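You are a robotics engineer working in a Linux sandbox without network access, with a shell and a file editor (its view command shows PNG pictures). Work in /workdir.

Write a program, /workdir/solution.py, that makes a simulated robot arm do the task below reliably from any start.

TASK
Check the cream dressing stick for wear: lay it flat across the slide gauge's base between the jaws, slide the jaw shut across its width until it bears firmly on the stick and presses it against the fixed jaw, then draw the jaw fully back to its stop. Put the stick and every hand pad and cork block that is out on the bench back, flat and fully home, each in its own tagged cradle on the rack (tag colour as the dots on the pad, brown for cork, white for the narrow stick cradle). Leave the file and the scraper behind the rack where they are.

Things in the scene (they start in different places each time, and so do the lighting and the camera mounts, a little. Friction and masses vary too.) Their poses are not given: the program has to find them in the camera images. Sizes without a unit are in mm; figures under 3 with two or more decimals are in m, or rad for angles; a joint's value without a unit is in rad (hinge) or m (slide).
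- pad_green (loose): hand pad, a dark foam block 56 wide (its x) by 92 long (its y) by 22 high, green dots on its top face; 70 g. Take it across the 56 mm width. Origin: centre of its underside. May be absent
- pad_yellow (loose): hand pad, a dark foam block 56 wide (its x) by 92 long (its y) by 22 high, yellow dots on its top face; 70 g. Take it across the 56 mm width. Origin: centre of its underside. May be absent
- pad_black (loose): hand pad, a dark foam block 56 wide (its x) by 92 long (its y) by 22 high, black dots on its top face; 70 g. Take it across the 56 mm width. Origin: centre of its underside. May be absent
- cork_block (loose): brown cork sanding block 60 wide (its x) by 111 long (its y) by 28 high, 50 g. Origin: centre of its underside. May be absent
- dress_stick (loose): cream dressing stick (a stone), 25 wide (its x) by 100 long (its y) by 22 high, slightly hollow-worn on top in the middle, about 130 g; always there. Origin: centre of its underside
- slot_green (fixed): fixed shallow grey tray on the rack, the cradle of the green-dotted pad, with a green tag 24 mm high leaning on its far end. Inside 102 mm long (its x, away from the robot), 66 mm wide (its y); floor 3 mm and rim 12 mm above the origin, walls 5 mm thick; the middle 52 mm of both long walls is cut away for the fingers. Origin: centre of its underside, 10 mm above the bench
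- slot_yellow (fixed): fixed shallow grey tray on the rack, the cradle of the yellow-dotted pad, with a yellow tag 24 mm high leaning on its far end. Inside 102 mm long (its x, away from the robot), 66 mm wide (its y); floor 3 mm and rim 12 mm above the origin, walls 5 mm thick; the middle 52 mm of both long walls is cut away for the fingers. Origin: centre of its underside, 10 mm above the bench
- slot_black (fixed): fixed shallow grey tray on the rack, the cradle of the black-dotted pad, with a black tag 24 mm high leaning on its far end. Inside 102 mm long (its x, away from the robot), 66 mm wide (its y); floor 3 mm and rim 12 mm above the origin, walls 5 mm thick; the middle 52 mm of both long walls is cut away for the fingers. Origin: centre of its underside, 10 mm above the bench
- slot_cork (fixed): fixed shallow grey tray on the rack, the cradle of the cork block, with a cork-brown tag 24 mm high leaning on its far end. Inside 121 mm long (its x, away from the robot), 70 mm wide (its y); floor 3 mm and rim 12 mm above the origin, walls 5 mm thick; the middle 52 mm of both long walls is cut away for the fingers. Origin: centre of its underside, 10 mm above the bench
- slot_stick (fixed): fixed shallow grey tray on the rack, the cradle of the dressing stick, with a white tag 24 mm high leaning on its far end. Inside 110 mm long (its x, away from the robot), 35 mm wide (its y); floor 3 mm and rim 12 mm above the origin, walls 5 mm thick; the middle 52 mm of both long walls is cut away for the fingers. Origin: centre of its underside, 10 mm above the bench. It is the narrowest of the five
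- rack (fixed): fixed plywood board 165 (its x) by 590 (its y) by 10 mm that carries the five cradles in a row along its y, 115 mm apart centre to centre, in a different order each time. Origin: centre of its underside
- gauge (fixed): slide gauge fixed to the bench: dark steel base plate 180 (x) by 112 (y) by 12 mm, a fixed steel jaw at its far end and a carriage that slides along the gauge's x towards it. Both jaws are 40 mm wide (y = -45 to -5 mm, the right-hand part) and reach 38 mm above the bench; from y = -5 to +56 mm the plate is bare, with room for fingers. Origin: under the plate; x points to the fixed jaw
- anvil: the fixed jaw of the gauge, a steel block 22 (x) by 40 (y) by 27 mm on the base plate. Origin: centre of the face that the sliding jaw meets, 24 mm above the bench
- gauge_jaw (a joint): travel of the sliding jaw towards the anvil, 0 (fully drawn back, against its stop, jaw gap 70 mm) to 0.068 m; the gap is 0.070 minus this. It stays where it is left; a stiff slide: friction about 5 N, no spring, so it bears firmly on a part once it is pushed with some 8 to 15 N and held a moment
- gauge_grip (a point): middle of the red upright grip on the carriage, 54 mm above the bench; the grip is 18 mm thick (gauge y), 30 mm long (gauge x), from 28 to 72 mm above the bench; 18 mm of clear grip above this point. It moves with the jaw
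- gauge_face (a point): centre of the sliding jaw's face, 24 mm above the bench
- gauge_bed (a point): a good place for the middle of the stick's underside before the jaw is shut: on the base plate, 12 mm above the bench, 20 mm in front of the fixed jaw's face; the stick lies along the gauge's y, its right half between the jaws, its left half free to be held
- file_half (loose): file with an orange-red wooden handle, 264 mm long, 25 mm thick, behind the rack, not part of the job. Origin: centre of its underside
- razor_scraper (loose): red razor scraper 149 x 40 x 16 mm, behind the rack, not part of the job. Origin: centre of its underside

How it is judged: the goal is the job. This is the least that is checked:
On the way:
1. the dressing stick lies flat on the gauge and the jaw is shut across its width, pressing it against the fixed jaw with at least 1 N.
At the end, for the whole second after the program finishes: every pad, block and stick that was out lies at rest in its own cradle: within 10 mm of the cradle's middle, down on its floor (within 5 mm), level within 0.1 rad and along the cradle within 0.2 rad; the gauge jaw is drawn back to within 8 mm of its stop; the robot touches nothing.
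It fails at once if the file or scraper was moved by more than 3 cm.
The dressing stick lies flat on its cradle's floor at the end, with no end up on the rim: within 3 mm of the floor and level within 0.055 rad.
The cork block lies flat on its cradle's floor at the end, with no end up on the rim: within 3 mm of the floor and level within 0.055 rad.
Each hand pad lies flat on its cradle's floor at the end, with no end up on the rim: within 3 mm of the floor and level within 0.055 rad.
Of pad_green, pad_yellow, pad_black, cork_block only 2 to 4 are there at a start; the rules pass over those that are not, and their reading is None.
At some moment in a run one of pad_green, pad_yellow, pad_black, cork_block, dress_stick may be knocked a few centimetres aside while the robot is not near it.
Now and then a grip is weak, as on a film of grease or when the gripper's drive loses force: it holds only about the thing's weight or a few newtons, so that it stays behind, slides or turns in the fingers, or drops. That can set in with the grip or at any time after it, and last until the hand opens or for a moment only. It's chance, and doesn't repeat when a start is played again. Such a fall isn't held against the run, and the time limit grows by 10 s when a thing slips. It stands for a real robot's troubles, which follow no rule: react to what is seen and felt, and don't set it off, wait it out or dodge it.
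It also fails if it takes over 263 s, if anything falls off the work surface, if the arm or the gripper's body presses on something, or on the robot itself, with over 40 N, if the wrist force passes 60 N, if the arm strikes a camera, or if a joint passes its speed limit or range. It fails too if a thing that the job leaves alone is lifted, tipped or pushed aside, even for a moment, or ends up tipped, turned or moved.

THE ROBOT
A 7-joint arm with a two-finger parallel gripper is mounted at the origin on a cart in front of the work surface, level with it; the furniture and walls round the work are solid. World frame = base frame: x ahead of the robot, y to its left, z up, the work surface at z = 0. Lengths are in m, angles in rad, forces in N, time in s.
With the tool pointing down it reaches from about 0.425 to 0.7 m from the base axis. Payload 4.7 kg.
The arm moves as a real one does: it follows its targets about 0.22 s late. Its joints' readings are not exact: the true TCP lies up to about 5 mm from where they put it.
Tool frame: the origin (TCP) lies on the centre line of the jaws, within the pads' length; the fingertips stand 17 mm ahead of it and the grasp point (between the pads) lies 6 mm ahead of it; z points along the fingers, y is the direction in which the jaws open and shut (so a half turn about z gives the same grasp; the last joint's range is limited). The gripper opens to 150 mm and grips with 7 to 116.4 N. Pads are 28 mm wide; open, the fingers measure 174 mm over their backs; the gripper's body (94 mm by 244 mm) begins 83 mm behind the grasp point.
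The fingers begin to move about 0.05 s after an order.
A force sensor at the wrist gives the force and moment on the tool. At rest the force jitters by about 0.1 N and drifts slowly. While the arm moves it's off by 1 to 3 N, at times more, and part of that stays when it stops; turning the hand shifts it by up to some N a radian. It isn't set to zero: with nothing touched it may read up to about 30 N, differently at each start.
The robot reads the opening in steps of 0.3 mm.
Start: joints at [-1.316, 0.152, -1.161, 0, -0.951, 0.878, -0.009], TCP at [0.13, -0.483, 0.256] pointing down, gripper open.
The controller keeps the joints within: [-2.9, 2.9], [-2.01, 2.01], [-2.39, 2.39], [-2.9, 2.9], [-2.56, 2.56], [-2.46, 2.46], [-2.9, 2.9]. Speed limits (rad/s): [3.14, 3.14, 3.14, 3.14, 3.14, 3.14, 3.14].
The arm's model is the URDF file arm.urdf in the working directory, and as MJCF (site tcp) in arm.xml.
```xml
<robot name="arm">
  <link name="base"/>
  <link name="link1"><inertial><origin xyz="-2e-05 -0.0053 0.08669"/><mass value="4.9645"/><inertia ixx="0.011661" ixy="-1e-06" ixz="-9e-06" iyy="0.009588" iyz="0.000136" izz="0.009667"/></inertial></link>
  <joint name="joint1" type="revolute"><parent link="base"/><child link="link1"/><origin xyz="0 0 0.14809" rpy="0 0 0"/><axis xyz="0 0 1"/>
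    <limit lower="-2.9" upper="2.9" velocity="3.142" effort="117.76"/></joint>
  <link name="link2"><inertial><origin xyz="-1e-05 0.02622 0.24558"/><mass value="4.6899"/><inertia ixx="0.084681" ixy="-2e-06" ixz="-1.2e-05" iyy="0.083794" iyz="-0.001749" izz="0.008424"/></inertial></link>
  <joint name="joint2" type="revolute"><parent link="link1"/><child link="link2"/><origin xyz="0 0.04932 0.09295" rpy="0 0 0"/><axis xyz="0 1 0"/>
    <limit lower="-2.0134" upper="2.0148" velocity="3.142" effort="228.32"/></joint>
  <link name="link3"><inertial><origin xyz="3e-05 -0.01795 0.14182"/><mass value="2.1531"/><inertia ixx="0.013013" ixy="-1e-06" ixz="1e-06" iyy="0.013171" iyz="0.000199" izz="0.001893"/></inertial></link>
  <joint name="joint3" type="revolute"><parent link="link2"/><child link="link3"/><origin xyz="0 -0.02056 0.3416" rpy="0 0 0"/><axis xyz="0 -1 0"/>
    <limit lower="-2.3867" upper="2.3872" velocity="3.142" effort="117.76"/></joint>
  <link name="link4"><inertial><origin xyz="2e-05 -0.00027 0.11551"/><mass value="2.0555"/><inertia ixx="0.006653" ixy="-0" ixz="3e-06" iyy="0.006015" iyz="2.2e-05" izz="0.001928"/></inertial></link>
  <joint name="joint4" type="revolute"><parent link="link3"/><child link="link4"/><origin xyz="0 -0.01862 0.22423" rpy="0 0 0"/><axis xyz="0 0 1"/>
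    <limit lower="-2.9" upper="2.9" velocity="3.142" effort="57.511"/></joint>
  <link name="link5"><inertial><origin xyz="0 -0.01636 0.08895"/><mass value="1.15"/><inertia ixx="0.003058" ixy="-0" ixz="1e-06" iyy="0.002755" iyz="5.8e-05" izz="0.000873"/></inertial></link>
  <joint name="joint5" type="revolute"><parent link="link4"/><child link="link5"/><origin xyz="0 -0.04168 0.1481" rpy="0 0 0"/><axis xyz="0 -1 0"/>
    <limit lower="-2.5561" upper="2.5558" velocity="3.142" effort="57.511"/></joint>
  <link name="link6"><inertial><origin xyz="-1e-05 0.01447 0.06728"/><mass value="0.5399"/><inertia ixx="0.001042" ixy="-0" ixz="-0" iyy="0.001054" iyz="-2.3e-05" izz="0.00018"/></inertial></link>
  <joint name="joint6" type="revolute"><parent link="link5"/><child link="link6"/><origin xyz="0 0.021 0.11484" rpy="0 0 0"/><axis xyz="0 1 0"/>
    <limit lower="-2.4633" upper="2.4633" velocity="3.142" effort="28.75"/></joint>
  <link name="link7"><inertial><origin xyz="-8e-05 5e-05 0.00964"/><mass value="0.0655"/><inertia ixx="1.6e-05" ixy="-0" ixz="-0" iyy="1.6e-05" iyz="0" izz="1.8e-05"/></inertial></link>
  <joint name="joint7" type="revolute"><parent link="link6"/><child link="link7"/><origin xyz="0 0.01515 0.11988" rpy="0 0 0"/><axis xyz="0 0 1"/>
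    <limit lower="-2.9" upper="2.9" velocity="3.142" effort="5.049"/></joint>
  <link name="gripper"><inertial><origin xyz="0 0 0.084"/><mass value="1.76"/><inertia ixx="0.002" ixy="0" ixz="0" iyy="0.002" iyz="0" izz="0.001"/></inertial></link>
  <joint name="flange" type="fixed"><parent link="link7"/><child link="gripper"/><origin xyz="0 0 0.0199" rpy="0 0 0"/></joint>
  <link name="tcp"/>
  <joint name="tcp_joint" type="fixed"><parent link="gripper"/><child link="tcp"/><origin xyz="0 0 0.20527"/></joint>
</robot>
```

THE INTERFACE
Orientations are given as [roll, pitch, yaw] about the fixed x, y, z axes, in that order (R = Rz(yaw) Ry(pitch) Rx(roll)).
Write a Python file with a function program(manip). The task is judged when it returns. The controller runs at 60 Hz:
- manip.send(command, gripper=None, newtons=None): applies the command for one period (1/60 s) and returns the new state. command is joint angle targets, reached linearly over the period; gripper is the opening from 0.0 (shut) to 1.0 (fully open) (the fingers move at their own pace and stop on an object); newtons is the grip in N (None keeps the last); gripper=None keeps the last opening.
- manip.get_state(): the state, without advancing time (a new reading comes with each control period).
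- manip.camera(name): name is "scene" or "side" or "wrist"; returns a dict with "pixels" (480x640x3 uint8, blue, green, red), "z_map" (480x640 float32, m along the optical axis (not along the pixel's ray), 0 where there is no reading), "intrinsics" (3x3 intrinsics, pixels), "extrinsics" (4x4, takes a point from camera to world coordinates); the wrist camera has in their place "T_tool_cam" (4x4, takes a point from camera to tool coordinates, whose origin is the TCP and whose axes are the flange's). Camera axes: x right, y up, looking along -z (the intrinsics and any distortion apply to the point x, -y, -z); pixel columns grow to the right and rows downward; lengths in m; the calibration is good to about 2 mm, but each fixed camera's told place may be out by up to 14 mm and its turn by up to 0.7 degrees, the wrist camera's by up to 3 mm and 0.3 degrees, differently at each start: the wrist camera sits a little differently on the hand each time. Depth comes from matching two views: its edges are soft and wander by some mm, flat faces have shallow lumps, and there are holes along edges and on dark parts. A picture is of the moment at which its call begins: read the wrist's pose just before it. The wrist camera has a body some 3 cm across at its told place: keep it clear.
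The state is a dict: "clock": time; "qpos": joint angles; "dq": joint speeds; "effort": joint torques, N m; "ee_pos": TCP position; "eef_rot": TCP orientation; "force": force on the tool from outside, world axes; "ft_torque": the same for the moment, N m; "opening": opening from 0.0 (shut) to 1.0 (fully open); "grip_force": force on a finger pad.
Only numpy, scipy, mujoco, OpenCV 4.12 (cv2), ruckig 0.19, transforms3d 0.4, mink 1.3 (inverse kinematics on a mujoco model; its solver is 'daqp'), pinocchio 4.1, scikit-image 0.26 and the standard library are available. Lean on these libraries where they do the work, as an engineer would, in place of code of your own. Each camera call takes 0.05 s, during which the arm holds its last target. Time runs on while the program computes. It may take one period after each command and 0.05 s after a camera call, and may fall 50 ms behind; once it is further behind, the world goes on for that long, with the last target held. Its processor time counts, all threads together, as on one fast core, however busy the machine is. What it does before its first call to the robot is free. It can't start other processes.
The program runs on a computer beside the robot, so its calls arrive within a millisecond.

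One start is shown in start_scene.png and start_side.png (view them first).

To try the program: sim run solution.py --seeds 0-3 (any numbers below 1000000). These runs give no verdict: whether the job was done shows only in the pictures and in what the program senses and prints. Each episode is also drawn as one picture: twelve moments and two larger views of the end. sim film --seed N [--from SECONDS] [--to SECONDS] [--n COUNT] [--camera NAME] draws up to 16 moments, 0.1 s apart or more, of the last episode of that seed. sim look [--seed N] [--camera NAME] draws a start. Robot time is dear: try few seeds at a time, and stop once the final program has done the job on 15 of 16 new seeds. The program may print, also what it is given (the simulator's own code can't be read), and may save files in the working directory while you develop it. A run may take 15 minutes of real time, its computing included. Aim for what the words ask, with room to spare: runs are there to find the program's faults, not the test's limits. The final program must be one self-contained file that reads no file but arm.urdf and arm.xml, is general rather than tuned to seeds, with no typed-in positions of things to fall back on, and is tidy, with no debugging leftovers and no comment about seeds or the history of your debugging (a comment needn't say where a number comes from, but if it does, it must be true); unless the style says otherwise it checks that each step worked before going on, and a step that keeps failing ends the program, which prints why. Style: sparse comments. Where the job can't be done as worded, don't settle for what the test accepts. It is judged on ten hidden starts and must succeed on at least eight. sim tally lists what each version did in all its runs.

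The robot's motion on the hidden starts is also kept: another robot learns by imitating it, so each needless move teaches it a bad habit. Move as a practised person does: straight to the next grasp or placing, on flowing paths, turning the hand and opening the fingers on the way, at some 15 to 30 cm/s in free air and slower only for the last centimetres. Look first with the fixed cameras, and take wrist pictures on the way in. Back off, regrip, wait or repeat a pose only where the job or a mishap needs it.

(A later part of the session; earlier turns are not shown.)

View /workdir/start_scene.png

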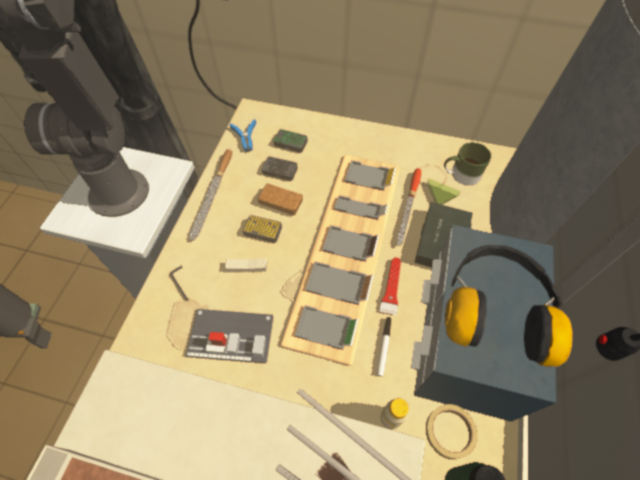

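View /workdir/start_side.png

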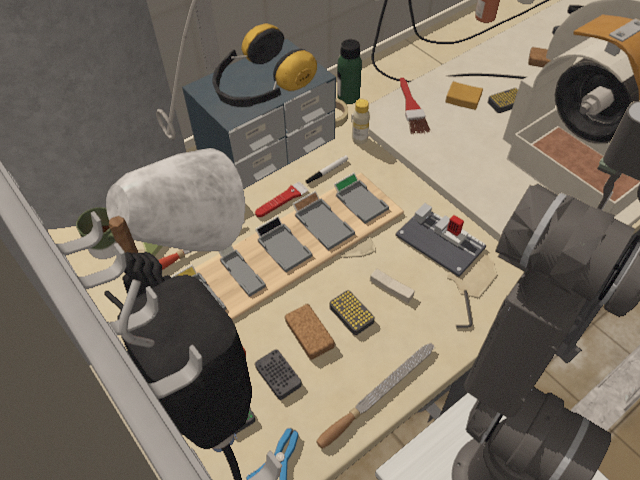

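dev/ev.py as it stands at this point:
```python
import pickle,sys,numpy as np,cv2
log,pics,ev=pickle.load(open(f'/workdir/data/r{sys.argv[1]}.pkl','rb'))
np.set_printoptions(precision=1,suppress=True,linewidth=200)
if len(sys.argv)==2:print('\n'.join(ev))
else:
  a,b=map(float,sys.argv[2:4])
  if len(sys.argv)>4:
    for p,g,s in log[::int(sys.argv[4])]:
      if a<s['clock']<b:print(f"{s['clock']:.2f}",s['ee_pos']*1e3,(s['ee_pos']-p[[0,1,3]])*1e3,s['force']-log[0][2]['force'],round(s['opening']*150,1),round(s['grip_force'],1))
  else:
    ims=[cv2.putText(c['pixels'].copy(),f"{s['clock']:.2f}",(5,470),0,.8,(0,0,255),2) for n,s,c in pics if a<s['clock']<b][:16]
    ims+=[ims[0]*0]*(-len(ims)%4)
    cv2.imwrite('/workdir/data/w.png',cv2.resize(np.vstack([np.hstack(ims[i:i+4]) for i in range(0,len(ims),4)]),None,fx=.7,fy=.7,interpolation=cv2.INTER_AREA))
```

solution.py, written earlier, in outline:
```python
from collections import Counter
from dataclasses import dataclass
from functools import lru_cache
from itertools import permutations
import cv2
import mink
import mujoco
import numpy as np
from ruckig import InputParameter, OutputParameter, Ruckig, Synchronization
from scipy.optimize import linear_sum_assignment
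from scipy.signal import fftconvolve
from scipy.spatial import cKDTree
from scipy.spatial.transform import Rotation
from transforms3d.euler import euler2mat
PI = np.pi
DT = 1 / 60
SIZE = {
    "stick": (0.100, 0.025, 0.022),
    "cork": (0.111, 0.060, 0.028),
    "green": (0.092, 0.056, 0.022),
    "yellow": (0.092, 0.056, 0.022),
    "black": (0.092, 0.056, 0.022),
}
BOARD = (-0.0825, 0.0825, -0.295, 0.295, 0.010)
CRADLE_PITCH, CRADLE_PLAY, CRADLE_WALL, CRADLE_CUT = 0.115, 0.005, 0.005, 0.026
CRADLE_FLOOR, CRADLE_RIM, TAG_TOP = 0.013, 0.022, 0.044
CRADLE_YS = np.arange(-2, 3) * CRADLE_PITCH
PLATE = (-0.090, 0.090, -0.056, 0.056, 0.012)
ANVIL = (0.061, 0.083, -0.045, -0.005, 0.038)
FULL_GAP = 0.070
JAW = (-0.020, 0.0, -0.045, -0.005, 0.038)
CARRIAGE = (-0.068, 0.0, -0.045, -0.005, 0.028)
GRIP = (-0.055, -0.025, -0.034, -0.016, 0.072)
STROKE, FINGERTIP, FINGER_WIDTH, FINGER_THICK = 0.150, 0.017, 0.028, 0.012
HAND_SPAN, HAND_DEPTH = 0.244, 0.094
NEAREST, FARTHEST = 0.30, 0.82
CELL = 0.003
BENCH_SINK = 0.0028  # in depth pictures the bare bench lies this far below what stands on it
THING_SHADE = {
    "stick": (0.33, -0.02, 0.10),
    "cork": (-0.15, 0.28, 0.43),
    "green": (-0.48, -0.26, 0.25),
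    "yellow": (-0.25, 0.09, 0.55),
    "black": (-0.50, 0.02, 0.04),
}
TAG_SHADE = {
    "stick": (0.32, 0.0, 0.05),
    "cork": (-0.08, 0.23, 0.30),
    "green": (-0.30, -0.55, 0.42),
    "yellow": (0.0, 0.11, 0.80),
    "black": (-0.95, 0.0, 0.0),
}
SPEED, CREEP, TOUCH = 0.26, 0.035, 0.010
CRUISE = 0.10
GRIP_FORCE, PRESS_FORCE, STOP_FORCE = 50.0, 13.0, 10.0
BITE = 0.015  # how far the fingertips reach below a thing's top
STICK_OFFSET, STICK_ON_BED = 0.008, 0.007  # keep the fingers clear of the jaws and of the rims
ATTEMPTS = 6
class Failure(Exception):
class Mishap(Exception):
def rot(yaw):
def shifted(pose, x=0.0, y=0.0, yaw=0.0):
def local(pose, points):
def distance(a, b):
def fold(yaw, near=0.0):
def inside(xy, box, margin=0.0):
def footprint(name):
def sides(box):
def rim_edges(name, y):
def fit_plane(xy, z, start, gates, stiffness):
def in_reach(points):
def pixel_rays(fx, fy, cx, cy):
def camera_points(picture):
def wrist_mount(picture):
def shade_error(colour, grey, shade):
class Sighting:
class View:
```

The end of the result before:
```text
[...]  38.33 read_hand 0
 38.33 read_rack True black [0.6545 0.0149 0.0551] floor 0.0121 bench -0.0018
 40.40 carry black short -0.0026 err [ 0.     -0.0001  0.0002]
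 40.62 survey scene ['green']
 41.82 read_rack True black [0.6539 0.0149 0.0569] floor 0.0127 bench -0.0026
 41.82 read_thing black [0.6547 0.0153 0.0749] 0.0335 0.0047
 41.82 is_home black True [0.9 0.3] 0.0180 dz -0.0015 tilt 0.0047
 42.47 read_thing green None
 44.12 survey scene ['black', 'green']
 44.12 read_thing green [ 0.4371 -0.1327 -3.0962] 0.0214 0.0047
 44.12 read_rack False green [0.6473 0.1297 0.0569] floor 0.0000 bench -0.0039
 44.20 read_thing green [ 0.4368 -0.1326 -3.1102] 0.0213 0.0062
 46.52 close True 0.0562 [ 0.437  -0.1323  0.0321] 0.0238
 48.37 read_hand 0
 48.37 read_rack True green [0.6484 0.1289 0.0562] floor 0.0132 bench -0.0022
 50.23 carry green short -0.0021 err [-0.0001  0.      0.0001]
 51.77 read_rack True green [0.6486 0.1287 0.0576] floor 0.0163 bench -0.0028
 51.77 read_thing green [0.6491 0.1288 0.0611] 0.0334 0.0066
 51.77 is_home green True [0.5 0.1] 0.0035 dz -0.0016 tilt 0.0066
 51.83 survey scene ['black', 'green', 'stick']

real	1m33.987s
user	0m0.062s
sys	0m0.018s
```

```bash
cd /workdir; python3 dev/ev.py 1 8.2 23.6 9; python3 dev/ev.py 1 29.6 31 4; python3 dev/ev.py 1 38.3 40.8 6; python3 dev/ev.py 1 1 43
```

View /workdir/data/w.png

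```text
8.22 [ 457.4 -193.5  109.4] [-10.7  55.9   3.4] [ 0.6 -0.1 -2.4] 24.8 50.0
8.37 [ 462.7 -231.5  109.4] [-9.8 49.8  3.8] [-0.3 -1.2 -0.2] 24.8 50.0
8.57 [ 468.  -278.5  108.7] [-6.7 22.6 10.2] [ 1.4 -1.8 -1.7] 24.8 50.0
8.72 [ 471.7 -296.   102.6] [-4.3 12.3 19.5] [ 4.   3.5 -0.5] 24.8 50.0
8.87 [ 472.5 -303.9   88.9] [-3.8  4.9 19.1] [ 0.1 -0.9 -1.6] 24.8 50.0
9.02 [ 477.7 -309.2   79.6] [ 1.4 -0.4 12.9] [ 0.3 -2.1 -1. ] 24.8 50.0
9.17 [ 477.8 -309.4   71.6] [ 1.5 -0.7  6.1] [-0.  -1.5 -1.4] 24.8 50.0
9.32 [ 475.3 -307.9   67.7] [-1.1  0.8  7.1] [-0.3 -1.  -0.7] 24.8 50.0
9.47 [ 475.9 -308.5   62.9] [-0.5  0.3  7.6] [ 0.  -1.2 -0.8] 24.8 50.0
9.62 [ 476.  -308.5   57.5] [-0.3  0.2  7.5] [-0.1 -1.1 -0.5] 24.8 50.0
9.77 [ 476.3 -308.5   52.2] [-0.1  0.3  7.4] [ 0.2 -1.5 -0.3] 24.8 50.0
9.92 [ 476.4 -308.5   47. ] [0.  0.2 7.4] [-0.1 -1.4 -1. ] 24.8 50.0
10.07 [ 476.4 -308.6   41.7] [0.1 0.2 5.8] [ 0.6 -1.3 -1. ] 24.8 50.0
10.22 [ 476.3 -308.5   37.5] [-0.   0.3  3.2] [ 0.5 -1.7 -0.8] 24.8 50.0
10.37 [ 476.5 -308.6   35.3] [0.1 0.1 2.4] [ 0.2 -1.6 -0.8] 24.8 50.0
10.52 [ 476.5 -308.6   33.6] [0.1 0.1 2.2] [ 0.3 -1.8 -0.8] 24.8 50.0
10.67 [ 476.5 -308.6   32. ] [0.1 0.1 2.2] [-0.  -1.4 -0.8] 24.8 50.0
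10.82 [ 476.7 -308.6   31.7] [ 0.4  0.1 -0.4] [-1.1 -0.4  2.3] 25.7 0.0
10.97 [ 477.2 -308.9   31.4] [ 0.8 -0.2 -0.8] [ 0.5 -1.6  1.7] 41.6 0.0
11.12 [ 477.1 -308.9   31.3] [ 0.7 -0.1 -5.5] [ 0.6 -1.7  1.1] 43.0 0.0
11.27 [ 475.7 -308.3   31.3] [ -0.7   0.5 -23. ] [ 0.6 -1.8  0.6] 43.0 0.0
11.42 [ 472.4 -306.2   42.8] [ -3.9   2.6 -35.7] [-0.4 -0.4 -1.8] 43.0 0.0
11.57 [ 476.6 -309.    67.8] [  4.2   3.4 -30. ] [ 0.2 -1.9  0.4] 43.0 0.0
11.72 [ 475.7 -309.6   89. ] [ 18.1  16.2 -15. ] [ 0.6 -2.7  1.6] 46.5 0.0
11.87 [ 465.2 -318.5   99.9] [27.3 25.1 -2.7] [-0.6 -0.8  1.6] 47.9 0.0
12.02 [ 449.1 -338.1  106.1] [25.8 18.7 10.4] [ 2.4 -2.6  2.2] 47.9 0.0
12.22 [ 423.2 -359.1   98. ] [3.7 0.7 6.4] [-0.5 -2.6  1.8] 47.9 0.0
12.37 [ 419.2 -359.    93.4] [ 0.2 -0.2  2.2] [-0.4 -2.  -0. ] 47.9 0.0
12.52 [ 418.9 -357.8   91.8] [0.5 0.5 3.3] [-0.1 -1.3  1.3] 47.9 0.0
12.67 [ 418.5 -357.5   89.5] [0.1 0.8 8.2] [ 0.4 -1.4  1.3] 47.9 0.0
12.82 [ 419.  -358.    85.6] [ 0.6  0.4 11.6] [ 0.3 -1.5  0.7] 47.9 0.0
12.97 [ 419.2 -358.6   79.7] [ 0.8 -0.3 12.8] [ 0.5 -1.4  1.4] 47.9 0.0
13.12 [ 418.5 -358.3   71.3] [0.1 0.  6.3] [ 0.2 -0.8  0.7] 47.9 0.0
13.27 [ 418.4 -358.3   66.9] [-0.   0.1  1.9] [ 0.5 -0.9  0.4] 47.9 0.0
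13.42 [ 418.5 -358.4   65.6] [ 0.1 -0.   0.6] [ 0.1 -1.5  0.6] 34.5 0.0
13.57 [ 418.7 -358.3   65.5] [ 0.3 -0.   0.5] [ 0.3 -1.7  2. ] 29.6 50.0
13.72 [ 418.7 -358.3   65.5] [-3.5 -0.7  0.5] [-0.2 -1.8  3.8] 29.6 50.0
13.87 [ 418.7 -358.4   65.3] [-12.2  -2.5   0.3] [-4.3  1.9 22.6] 29.6 49.9
14.02 [ 422.2 -357.8   65.3] [-13.5  -2.8   0.3] [-5.5  3.1 24.7] 29.6 49.9
14.17 [ 428.3 -356.7   65.3] [-7.5 -1.7  0.3] [-5.1  2.6 25.3] 29.6 49.9
14.32 [ 430.3 -356.3   65.3] [-6.7 -1.6  0.3] [-6.   2.6 24.5] 29.6 49.9
14.47 [ 431.4 -356.1   65.3] [-6.8 -1.6  0.3] [-6.2  3.2 24.4] 29.6 49.9
14.62 [ 432.2 -356.    65.3] [-7.2 -1.7  0.4] [-6.9  3.  24.9] 29.6 49.9
14.77 [ 433.  -355.8   65.3] [-7.6 -1.8  0.4] [-6.7  3.2 25.2] 29.6 49.9
14.92 [ 434.  -355.6   65.3] [-7.6 -1.8  0.4] [-7.1  3.4 25.3] 29.6 49.9
15.07 [ 435.2 -355.4   65.3] [-7.5 -1.8  0.4] [-7.1  3.2 25.5] 29.6 49.9
15.22 [ 436.  -355.3   65.3] [-7.7 -1.8  0.4] [-8.4  2.6 25.6] 29.6 49.9
15.37 [ 436.9 -355.1   65.3] [-7.7 -1.8  0.4] [-8.1  2.1 25.8] 29.6 49.9
15.52 [ 437.  -355.1   65.3] [-7.9 -1.9  0.3] [-9.2  2.5 26.3] 29.6 50.0
15.67 [ 437.  -355.1   65.3] [-8.1 -1.9  0.3] [-9.7  2.6 26.6] 29.6 50.0
15.82 [ 437.  -355.1   65.3] [-8.2 -2.   0.3] [-9.9  2.8 26.7] 29.6 50.0
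15.97 [ 437.  -355.1   65.3] [-8.4 -2.   0.3] [-10.4   3.1  27. ] 29.6 50.0
16.12 [ 437.  -355.1   65.3] [-8.5 -2.   0.3] [-10.7   3.   27. ] 29.6 50.0
16.27 [ 437.  -355.1   65.3] [-8.6 -2.1  0.3] [-10.7   3.3  27.5] 29.6 50.0
16.42 [ 437.  -355.1   65.3] [-8.8 -2.1  0.3] [-10.5   3.3  27.3] 29.6 50.0
16.57 [ 437.  -355.1   65.3] [-8.9 -2.1  0.3] [-11.    3.2  27.4] 29.6 50.1
16.72 [ 437.1 -355.1   65.3] [-9.1 -2.1  0.3] [-11.    3.5  27.6] 29.6 50.1
16.87 [ 437.1 -355.1   65.3] [-9.2 -2.2  0.3] [-11.2   3.3  27.7] 29.6 50.1
17.02 [ 437.1 -355.1   65.2] [-9.4 -2.2  0.3] [-11.1   3.6  27.8] 29.6 50.1
17.17 [ 437.1 -355.1   65.2] [-9.5 -2.2  0.3] [-11.7   3.7  28.3] 29.6 50.1
17.32 [ 437.1 -355.1   65.3] [-9.7 -2.3  0.3] [-11.4   3.6  28. ] 29.6 50.1
17.47 [ 437.1 -355.1   65.3] [-9.8 -2.3  0.3] [-11.7   3.7  28.1] 29.6 50.1
17.62 [ 437.1 -355.1   65.3] [-9.9 -2.3  0.3] [-12.    3.9  28.2] 29.6 50.1
17.77 [ 437.1 -355.2   65.2] [-10.1  -2.4   0.2] [-11.7   3.8  28.9] 29.6 50.1
17.92 [ 437.1 -355.2   65.2] [-10.2  -2.4   0.2] [-11.9   4.4  28.7] 29.6 50.1
18.07 [ 437.1 -355.2   65.2] [-10.4  -2.4   0.2] [-12.    4.2  28.5] 29.6 50.1
18.22 [ 437.1 -355.2   65.2] [-10.5  -2.5   0.2] [-12.2   4.2  28.8] 29.6 50.1
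18.37 [ 437.1 -355.2   65.2] [-10.7  -2.5   0.2] [-12.3   4.2  29. ] 29.6 50.2
18.52 [ 437.1 -355.2   65.2] [-10.8  -2.5   0.2] [-12.7   4.3  29. ] 29.6 50.2
18.67 [ 437.1 -355.2   65.2] [-10.9  -2.6   0.2] [-12.5   4.4  28.9] 29.6 50.1
18.82 [ 437.1 -355.2   65.2] [-11.1  -2.6   0.2] [-13.1   4.8  29.5] 29.6 50.2
18.97 [ 437.1 -355.2   65.2] [-11.2  -2.6   0.2] [-12.7   4.5  29.1] 29.6 50.2
19.12 [ 437.1 -355.2   65.2] [-11.4  -2.6   0.2] [-13.2   4.6  29.2] 29.6 50.2
19.27 [ 437.1 -355.2   65.2] [-11.5  -2.7   0.2] [-13.3   4.5  29.4] 29.6 50.2
19.42 [ 437.1 -355.2   65.2] [-11.7  -2.7   0.2] [-13.2   4.1  31.1] 29.6 50.2
19.57 [ 437.1 -355.2   65.2] [-11.2  -2.6   0.2] [-13.6   4.1  30.5] 29.6 50.2
19.72 [ 437.1 -355.2   65.2] [-4.9 -1.4  0.2] [-13.7   4.3  30.5] 29.6 50.2
19.87 [ 437.1 -355.2   65.2] [5.3 0.6 0.2] [-7.4  2.6 23.1] 29.6 50.0
20.02 [ 436.9 -355.1   65.1] [15.5  2.7  0.2] [ 0.8 -2.5 16.6] 29.6 50.2
20.17 [ 432.9 -355.9   65. ] [21.8  3.8  0. ] [ 6.5  2.1 16.1] 29.6 50.3
20.32 [ 422.5 -357.8   65. ] [21.5  3.9  0. ] [ 5.1  0.7 14.8] 29.6 50.3
20.47 [ 412.3 -359.7   65. ] [16.4  3.   0. ] [ 5.2  0.5 14.1] 29.6 50.2
20.62 [ 405.5 -360.9   65. ] [9.8 1.8 0. ] [ 4.2  0.4 14.5] 29.6 50.2
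20.77 [ 403.2 -361.4   65. ] [7.7 1.4 0. ] [ 4.8  0.8 15.1] 29.6 50.2
20.92 [ 402.3 -361.5   65. ] [7.8 1.4 0. ] [ 4.6  0.7 14.8] 29.6 50.2
21.07 [ 401.6 -361.7   65. ] [7.8 1.4 0. ] [ 4.8  1.  15.2] 29.6 50.2
21.22 [ 400.8 -361.8   65. ] [7.8 1.5 0. ] [ 4.9  1.  15.1] 29.6 50.2
21.37 [ 400.  -361.9   65. ] [7.8 1.5 0. ] [ 5.1  1.2 15.1] 29.6 50.2
21.52 [ 399.2 -362.1   65. ] [7.8 1.5 0. ] [ 4.7  1.1 15. ] 29.6 50.2
21.67 [ 398.4 -362.2   65. ] [7.8 1.5 0. ] [ 4.8  1.1 15.3] 29.6 50.2
21.82 [ 397.5 -362.4   65. ] [7.7 1.5 0. ] [ 5.1  1.3 15.3] 29.6 50.2
21.97 [ 396.7 -362.5   65. ] [7.7 1.5 0. ] [ 4.7  1.2 14.9] 29.6 50.2
22.12 [ 395.9 -362.7   65. ] [7.7 1.5 0. ] [ 5.   1.4 14.9] 29.6 50.2
22.27 [ 395.1 -362.8   65. ] [7.7 1.5 0. ] [ 5.3  1.2 15. ] 29.6 50.2
22.42 [ 394.3 -363.    65. ] [7.7 1.5 0. ] [ 4.8  1.2 15.1] 29.6 50.2
22.57 [ 393.6 -363.1   65. ] [7.7 1.5 0. ] [ 4.9  1.4 15. ] 29.6 50.2
22.72 [ 392.8 -363.3   65. ] [7.7 1.5 0. ] [ 4.7  1.2 15.1] 29.6 50.2
22.87 [ 392.5 -363.3   65. ] [ 7.9  1.5 -0. ] [ 7.1  2.5 14.5] 29.6 50.2
23.02 [ 392.5 -363.3   65. ] [ 8.1  1.6 -0. ] [ 8.2  3.2 14.3] 29.6 50.3
23.17 [ 391.9 -364.5   63.4] [-0.6 -1.1 -1.5] [ 2.5 -1.   0. ] 34.5 0.0
23.32 [ 387.4 -365.5   62. ] [-5.1 -2.2 -3.3] [-0.1 -2.   0.4] 47.3 0.0
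23.47 [ 388.3 -363.7   62.6] [-4.2 -0.4 -9.6] [ 0.6 -1.7  0.3] 47.9 0.0
29.67 [637.9 243.4  69.8] [ 3.   0.6 18.5] [ 2.2 -0.2 -1.2] 24.8 50.0
29.73 [637.5 243.4  62.6] [ 2.6  0.6 11.4] [ 0.6  0.4 -1.9] 24.8 50.0
29.80 [634.8 242.5  57.8] [-0.1 -0.4  6.3] [-0.  -0.7 -2.2] 24.8 50.0
29.87 [632.8 241.8  55.1] [-2.  -1.1  4.2] [-0.8 -0.8 -0.9] 24.8 50.0
29.93 [633.8 242.1  53.7] [-1.1 -0.7  4.6] [ 0.7 -0.7 -1.3] 24.8 50.0
30.00 [634.7 242.5  52.9] [-0.2 -0.4  6.1] [ 0.9 -0.4 -0.7] 24.8 50.0
30.07 [634.9 242.6  51.4] [ 0.  -0.3  7. ] [ 0.6 -0.4 -0.3] 24.8 50.0
30.13 [634.8 242.5  49.4] [-0.1 -0.3  7.3] [ 0.5 -0.4 -1.1] 24.8 50.0
30.20 [634.7 242.5  47.1] [-0.1 -0.3  7.3] [ 0.1 -0.5 -1.2] 24.8 50.0
30.27 [634.8 242.6  44.8] [-0.1 -0.3  6.8] [ 0.7 -0.6 -0.7] 24.8 50.0
30.33 [634.8 242.6  42.5] [-0.1 -0.3  5.4] [ 0.6 -0.7 -0.7] 24.8 50.0
30.40 [634.7 242.5  40.4] [-0.2 -0.3  4. ] [ 0.7 -0.2 -1.3] 24.8 50.0
30.47 [634.7 242.5  38.8] [-0.2 -0.3  3.1] [ 0.8 -0.7 -1.1] 24.8 50.0
30.53 [634.7 242.6  37.9] [-0.2 -0.3  2.8] [-0.9 -0.8  2.4] 24.8 50.0
30.60 [634.7 242.6  37.9] [-0.2 -0.2 -0.4] [-1.8 -0.6  4.6] 24.8 50.0
30.67 [635.2 242.8  37.4] [ 0.3 -0.  -0.9] [ 0.6 -0.1  0.9] 27.4 0.0
30.73 [636.  242.9  36.8] [ 1.1  0.  -1.5] [ 0.7 -0.5 -0. ] 37.6 0.0
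30.85 [635.8 242.9  37. ] [ 0.9  0.  -1.3] [ 0.2 -1.   0.6] 42.5 0.0
30.92 [635.3 242.9  36.9] [ 0.4  0.  -2.2] [ 0.6 -0.8  0.3] 42.8 0.0
30.98 [635.5 243.1  37.2] [ 0.6  0.3 -4.7] [ 1.  -0.6  1. ] 43.0 0.0
38.42 [617.3  33.6  78.3] [-27.8  12.1   4.2] [3.3 1.4 0.7] 56.2 49.9
38.52 [631.4  28.7  77.7] [-21.5   9.9  10.5] [ 1.1 -0.3  0.6] 56.2 49.9
38.62 [643.1  24.3  74.1] [-12.1   7.3  15. ] [ 1.7 -0.5  0.2] 56.2 49.9
38.72 [650.1  20.3  67.9] [-4.8  5.  14.7] [ 0.8 -0.5  0.9] 56.2 49.9
38.82 [652.4  16.6  60.4] [-2.2  1.8  8.9] [ 1.4 -1.2  0.4] 56.2 49.9
38.92 [652.3  13.5  55.6] [-2.2 -1.4  4. ] [-0.1 -0.6 -1. ] 56.2 49.9
39.02 [653.5  12.   53.8] [-1.  -2.9  2.3] [ 0.1 -1.1 -0.1] 56.2 49.9
39.12 [654.3  13.6  53. ] [-0.3 -1.3  1.4] [ 0.1 -0.5  0.1] 56.2 49.9
39.22 [654.6  14.5  52.6] [ 0.1 -0.3  2.3] [-0.  -0.1  0.2] 56.2 49.9
39.32 [655.1  14.8  52.2] [ 0.5 -0.1  5.3] [-0.1 -0.3 -0. ] 56.2 49.9
39.42 [656.2  14.8  51.3] [ 1.7 -0.1  7.9] [-0.2 -0.5  0. ] 56.2 49.9
39.52 [657.8  14.8  50. ] [ 3.3 -0.1 10. ] [ 0.7 -0.9  0.6] 56.2 49.9
39.62 [657.4  14.8  46.4] [ 2.8 -0.   8.5] [ 1.  -1.1  0.2] 56.2 49.9
39.72 [655.6  14.8  41.9] [ 1.  -0.1  5.1] [ 0.1 -0.1 -0.4] 56.2 49.9
39.82 [654.9  14.8  39.4] [ 0.3 -0.1  3.5] [-0.1 -0.4  0.1] 56.2 49.9
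39.92 [654.8  14.8  37.7] [ 0.3 -0.1  2.9] [ 0.2 -0.8  0.1] 56.2 49.9
40.02 [654.7  14.8  36.4] [ 0.2 -0.1  2.5] [ 0.3 -0.8 -0.4] 56.2 49.9
40.12 [654.6  14.8  35.2] [ 0.1 -0.1  2.4] [-0.1 -0.5  0.2] 56.2 49.9
40.22 [654.6  14.8  34.1] [ 0.1 -0.1  2.3] [ 0.4 -0.2  0.1] 56.2 49.9
40.32 [654.6  14.8  33.1] [ 0.  -0.1  2.2] [ 0.4 -0.6  0.4] 56.2 49.9
40.42 [654.6  14.8  33. ] [ 0.  -0.1 -0.3] [ 0.2 -0.6  4.5] 56.2 49.9
40.52 [654.   14.8  32. ] [-0.5 -0.1 -1.3] [ 0.7 -0.4 -0.6] 63.9 0.0
40.67 [652.9  14.8  32.2] [-1.6 -0.1 -1.2] [ 0.6 -0.8  0.3] 73.5 0.0
40.77 [653.4  14.7  32.4] [-1.1 -0.1 -2.9] [ 0.8 -0.1  1.2] 73.8 0.0
```

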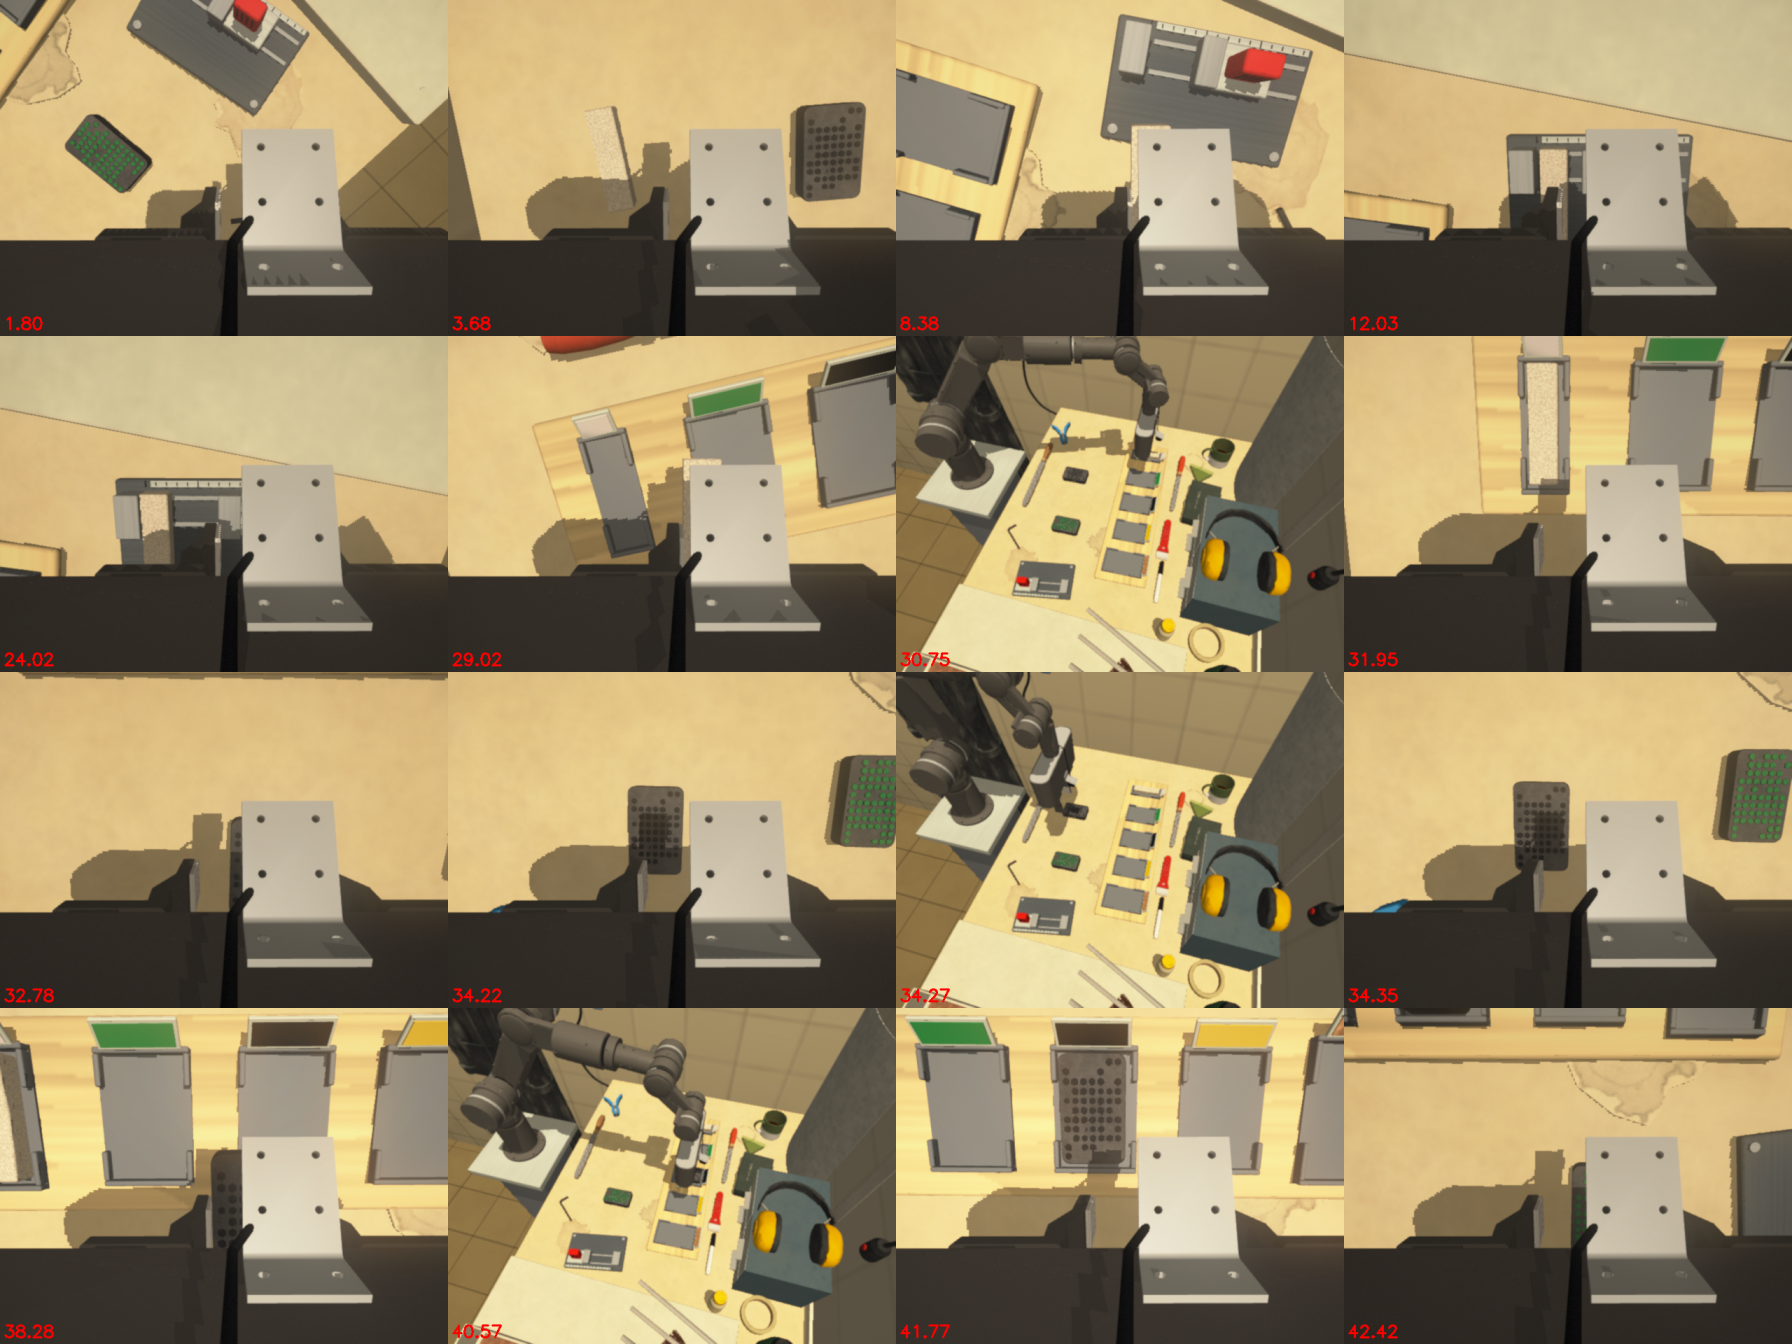

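```bash
cd /workdir; cat > dev/hand.py <<'E'
import sys,pickle; sys.path.insert(0,'.')
from solution import *
log,pics,ev=pickle.load(open(f'data/r{sys.argv[1]}.pkl','rb'));M=wrist_mount(pics[0][2])
for t in map(float,sys.argv[2:]):
    n,s,c=min([p for p in pics if p[0]=='wrist'],key=lambda p:abs(p[1]['clock']-t));P,ok=camera_points(c);P=cv2.transform(P,M[:3])[ok]*1e3
    P=P[(abs(P[:,1])<10)&(abs(P[:,2]-10)<35)]
    print(t,[(x,round(float(np.median(P[k,2])),1),int(k.sum())) for x in range(-70,30,8) if (k:=abs(P[:,0]-x)<4).sum()>5])
E
python3 dev/hand.py 1 8.38 29.02; python3 dev/ev.py 1 25.6 27.2 4
python3 - <<'E'
import pickle,numpy as np
log,pics,ev=pickle.load(open('/workdir/data/r1.pkl','rb'))
for p,g,s in log[::2]:
    if 30.4<s['clock']<30.7 or 10.6<s['clock']<10.9:print(round(s['clock'],2),s['force'].round(1),s['ft_torque'].round(2),s['eef_rot'].round(3))
E
```

```text
8.38 [(-62, 5.0, 246), (-54, 4.5, 55), (-30, -1.7, 41), (-14, -3.2, 28), (-6, -1.5, 45), (2, 0.0, 32)]
29.02 [(-62, 6.3, 279), (-54, 3.8, 40), (-30, 2.0, 46), (-22, -3.2, 14), (-14, -0.7, 43), (-6, -3.2, 34), (2, 1.0, 26)]
25.62 [ 479.5 -306.9   45.8] [ 0.1  0.3 10. ] [ 0.3 -1.3  0.5] 45.0 0.0
25.68 [ 479.5 -306.8   42.7] [0.1 0.3 9.8] [ 0.5 -1.7  0.5] 45.0 0.0
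25.75 [ 479.5 -306.8   39.5] [0.1 0.3 8.4] [ 0.2 -1.4  0.2] 45.0 0.0
25.82 [ 479.5 -306.8   36.5] [0.  0.3 5.8] [-0.2 -1.1  0.4] 45.0 0.0
25.88 [ 479.3 -306.7   34. ] [-0.1  0.4  3.4] [ 0.4 -1.3 -0. ] 45.0 0.0
25.95 [ 479.4 -306.7   32.5] [-0.1  0.4  1.9] [ 0.3 -1.2  0.8] 45.0 0.0
26.02 [ 479.5 -306.8   31.7] [0.1 0.3 1.1] [ 0.2 -1.5  0.6] 44.2 0.0
26.08 [ 479.6 -306.9   31.3] [0.2 0.2 0.6] [ 0.5 -1.5  0.7] 34.5 0.0
26.15 [ 480.  -307.    31.2] [0.5 0.1 0.5] [-0.5 -3.1  0.5] 24.8 50.0
26.22 [ 480.  -307.    31.2] [0.5 0.1 0.5] [ 0.4 -1.2  2.1] 24.8 50.0
26.28 [ 480.  -307.    31.2] [0.5 0.1 0.3] [ 0.3 -1.   2.4] 24.8 50.0
26.35 [ 480.  -307.    31.2] [ 0.5  0.1 -0.9] [ 0.4 -1.1  2.8] 24.8 50.0
26.42 [ 480.  -307.    31.2] [ 0.5  0.1 -4.2] [ 0.1 -1.2  2.7] 24.8 50.0
26.48 [ 480.  -307.    31.2] [  0.5   0.1 -10.4] [ 0.3 -1.2  2.8] 24.8 50.0
26.55 [ 480.  -307.    31.2] [  0.5   0.1 -19.2] [ 0.3 -1.6  2.3] 24.8 50.0
26.62 [ 479.9 -307.    31.3] [  0.4   0.  -29.6] [ 0.6 -1.5 -2.5] 24.8 50.0
26.68 [ 477.2 -305.3   35. ] [ -3.4   0.7 -37. ] [-0.5 -1.5 -4. ] 24.8 50.0
26.75 [ 474.4 -303.4   44.6] [ -8.9  -0.2 -38.2] [-4.   0.7 -1.2] 24.8 50.0
26.82 [ 477.1 -305.1   56.1] [-10.   -7.3 -35.8] [-0.9 -2.6 -1.6] 24.8 37.4
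26.88 [ 480.3 -306.9   68.3] [-11.1 -17.1 -30.4] [-0.4 -1.1  0.6] 24.8 14.3
26.95 [ 482.7 -307.7   79.1] [-13.  -28.5 -23.4] [ 0.4 -0.9  0.8] 24.8 50.0
27.02 [ 484.  -306.9   87.9] [-15.9 -41.1 -16.1] [ -5.  -12.    0.2] 24.8 50.0
27.08 [ 489.2 -296.    94.6] [-14.9 -45.4  -9.7] [-0.8 -3.2  0.4] 24.8 50.0
27.15 [ 494.8 -282.    98.7] [-13.6 -47.8  -5.7] [-0.4 -4.9 -0.4] 24.8 50.0
10.62 [ 1.7 -7.3 -2.2] [-0.11 -0.02 -0.04] [ 3.141 -0.     1.759]
10.65 [ 1.4 -7.5 -2. ] [-0.12 -0.02 -0.03] [ 3.141 -0.     1.759]
10.68 [ 0.9 -7.1  0.2] [-0.16  0.   -0.03] [ 3.141 -0.     1.759]
10.72 [ 0.4 -7.   0.9] [-0.1   0.12 -0.04] [ 3.141 -0.     1.758]
10.75 [ 1.  -5.9  3.1] [ 0.01  0.13 -0.08] [ 3.141 -0.     1.756]
10.78 [-0.1 -6.3  4.6] [-0.16  0.33 -0.06] [3.141 0.    1.756]
10.82 [ 0.1 -6.4  1.2] [-0.04  0.06 -0.02] [3.141 0.    1.756]
10.85 [ 1.2 -7.4 -0.6] [-0.16 -0.05 -0.04] [3.140e+00 1.000e-03 1.756e+00]
10.88 [ 1.5 -7.8 -1.7] [-0.15 -0.02 -0.03] [3.140e+00 1.000e-03 1.757e+00]
30.43 [ 2.1 -6.8 -2.2] [-0.11 -0.06  0.09] [-3.141e+00 -1.000e-03 -3.087e+00]
30.47 [ 1.9 -6.7 -2.3] [-0.11 -0.06  0.09] [-3.141e+00 -1.000e-03 -3.087e+00]
30.5 [ 1.8 -6.6 -2.1] [-0.11 -0.06  0.09] [-3.141e+00 -1.000e-03 -3.087e+00]
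30.53 [ 0.2 -6.8  1.3] [-0.15  0.02  0.09] [-3.141e+00 -1.000e-03 -3.087e+00]
30.57 [ 0.1 -6.9  1.6] [-0.17  0.19  0.08] [-3.141e+00 -1.000e-03 -3.088e+00]
30.6 [-0.7 -6.7  3.5] [-0.18  0.25  0.08] [-3.141 -0.    -3.088]
30.63 [-1.4 -7.1  5.6] [-0.2   0.31  0.08] [-3.142 -0.    -3.089]
30.67 [ 1.8 -6.1 -0.2] [-0.08 -0.11  0.09] [ 3.141e+00  1.000e-03 -3.089e+00]
```

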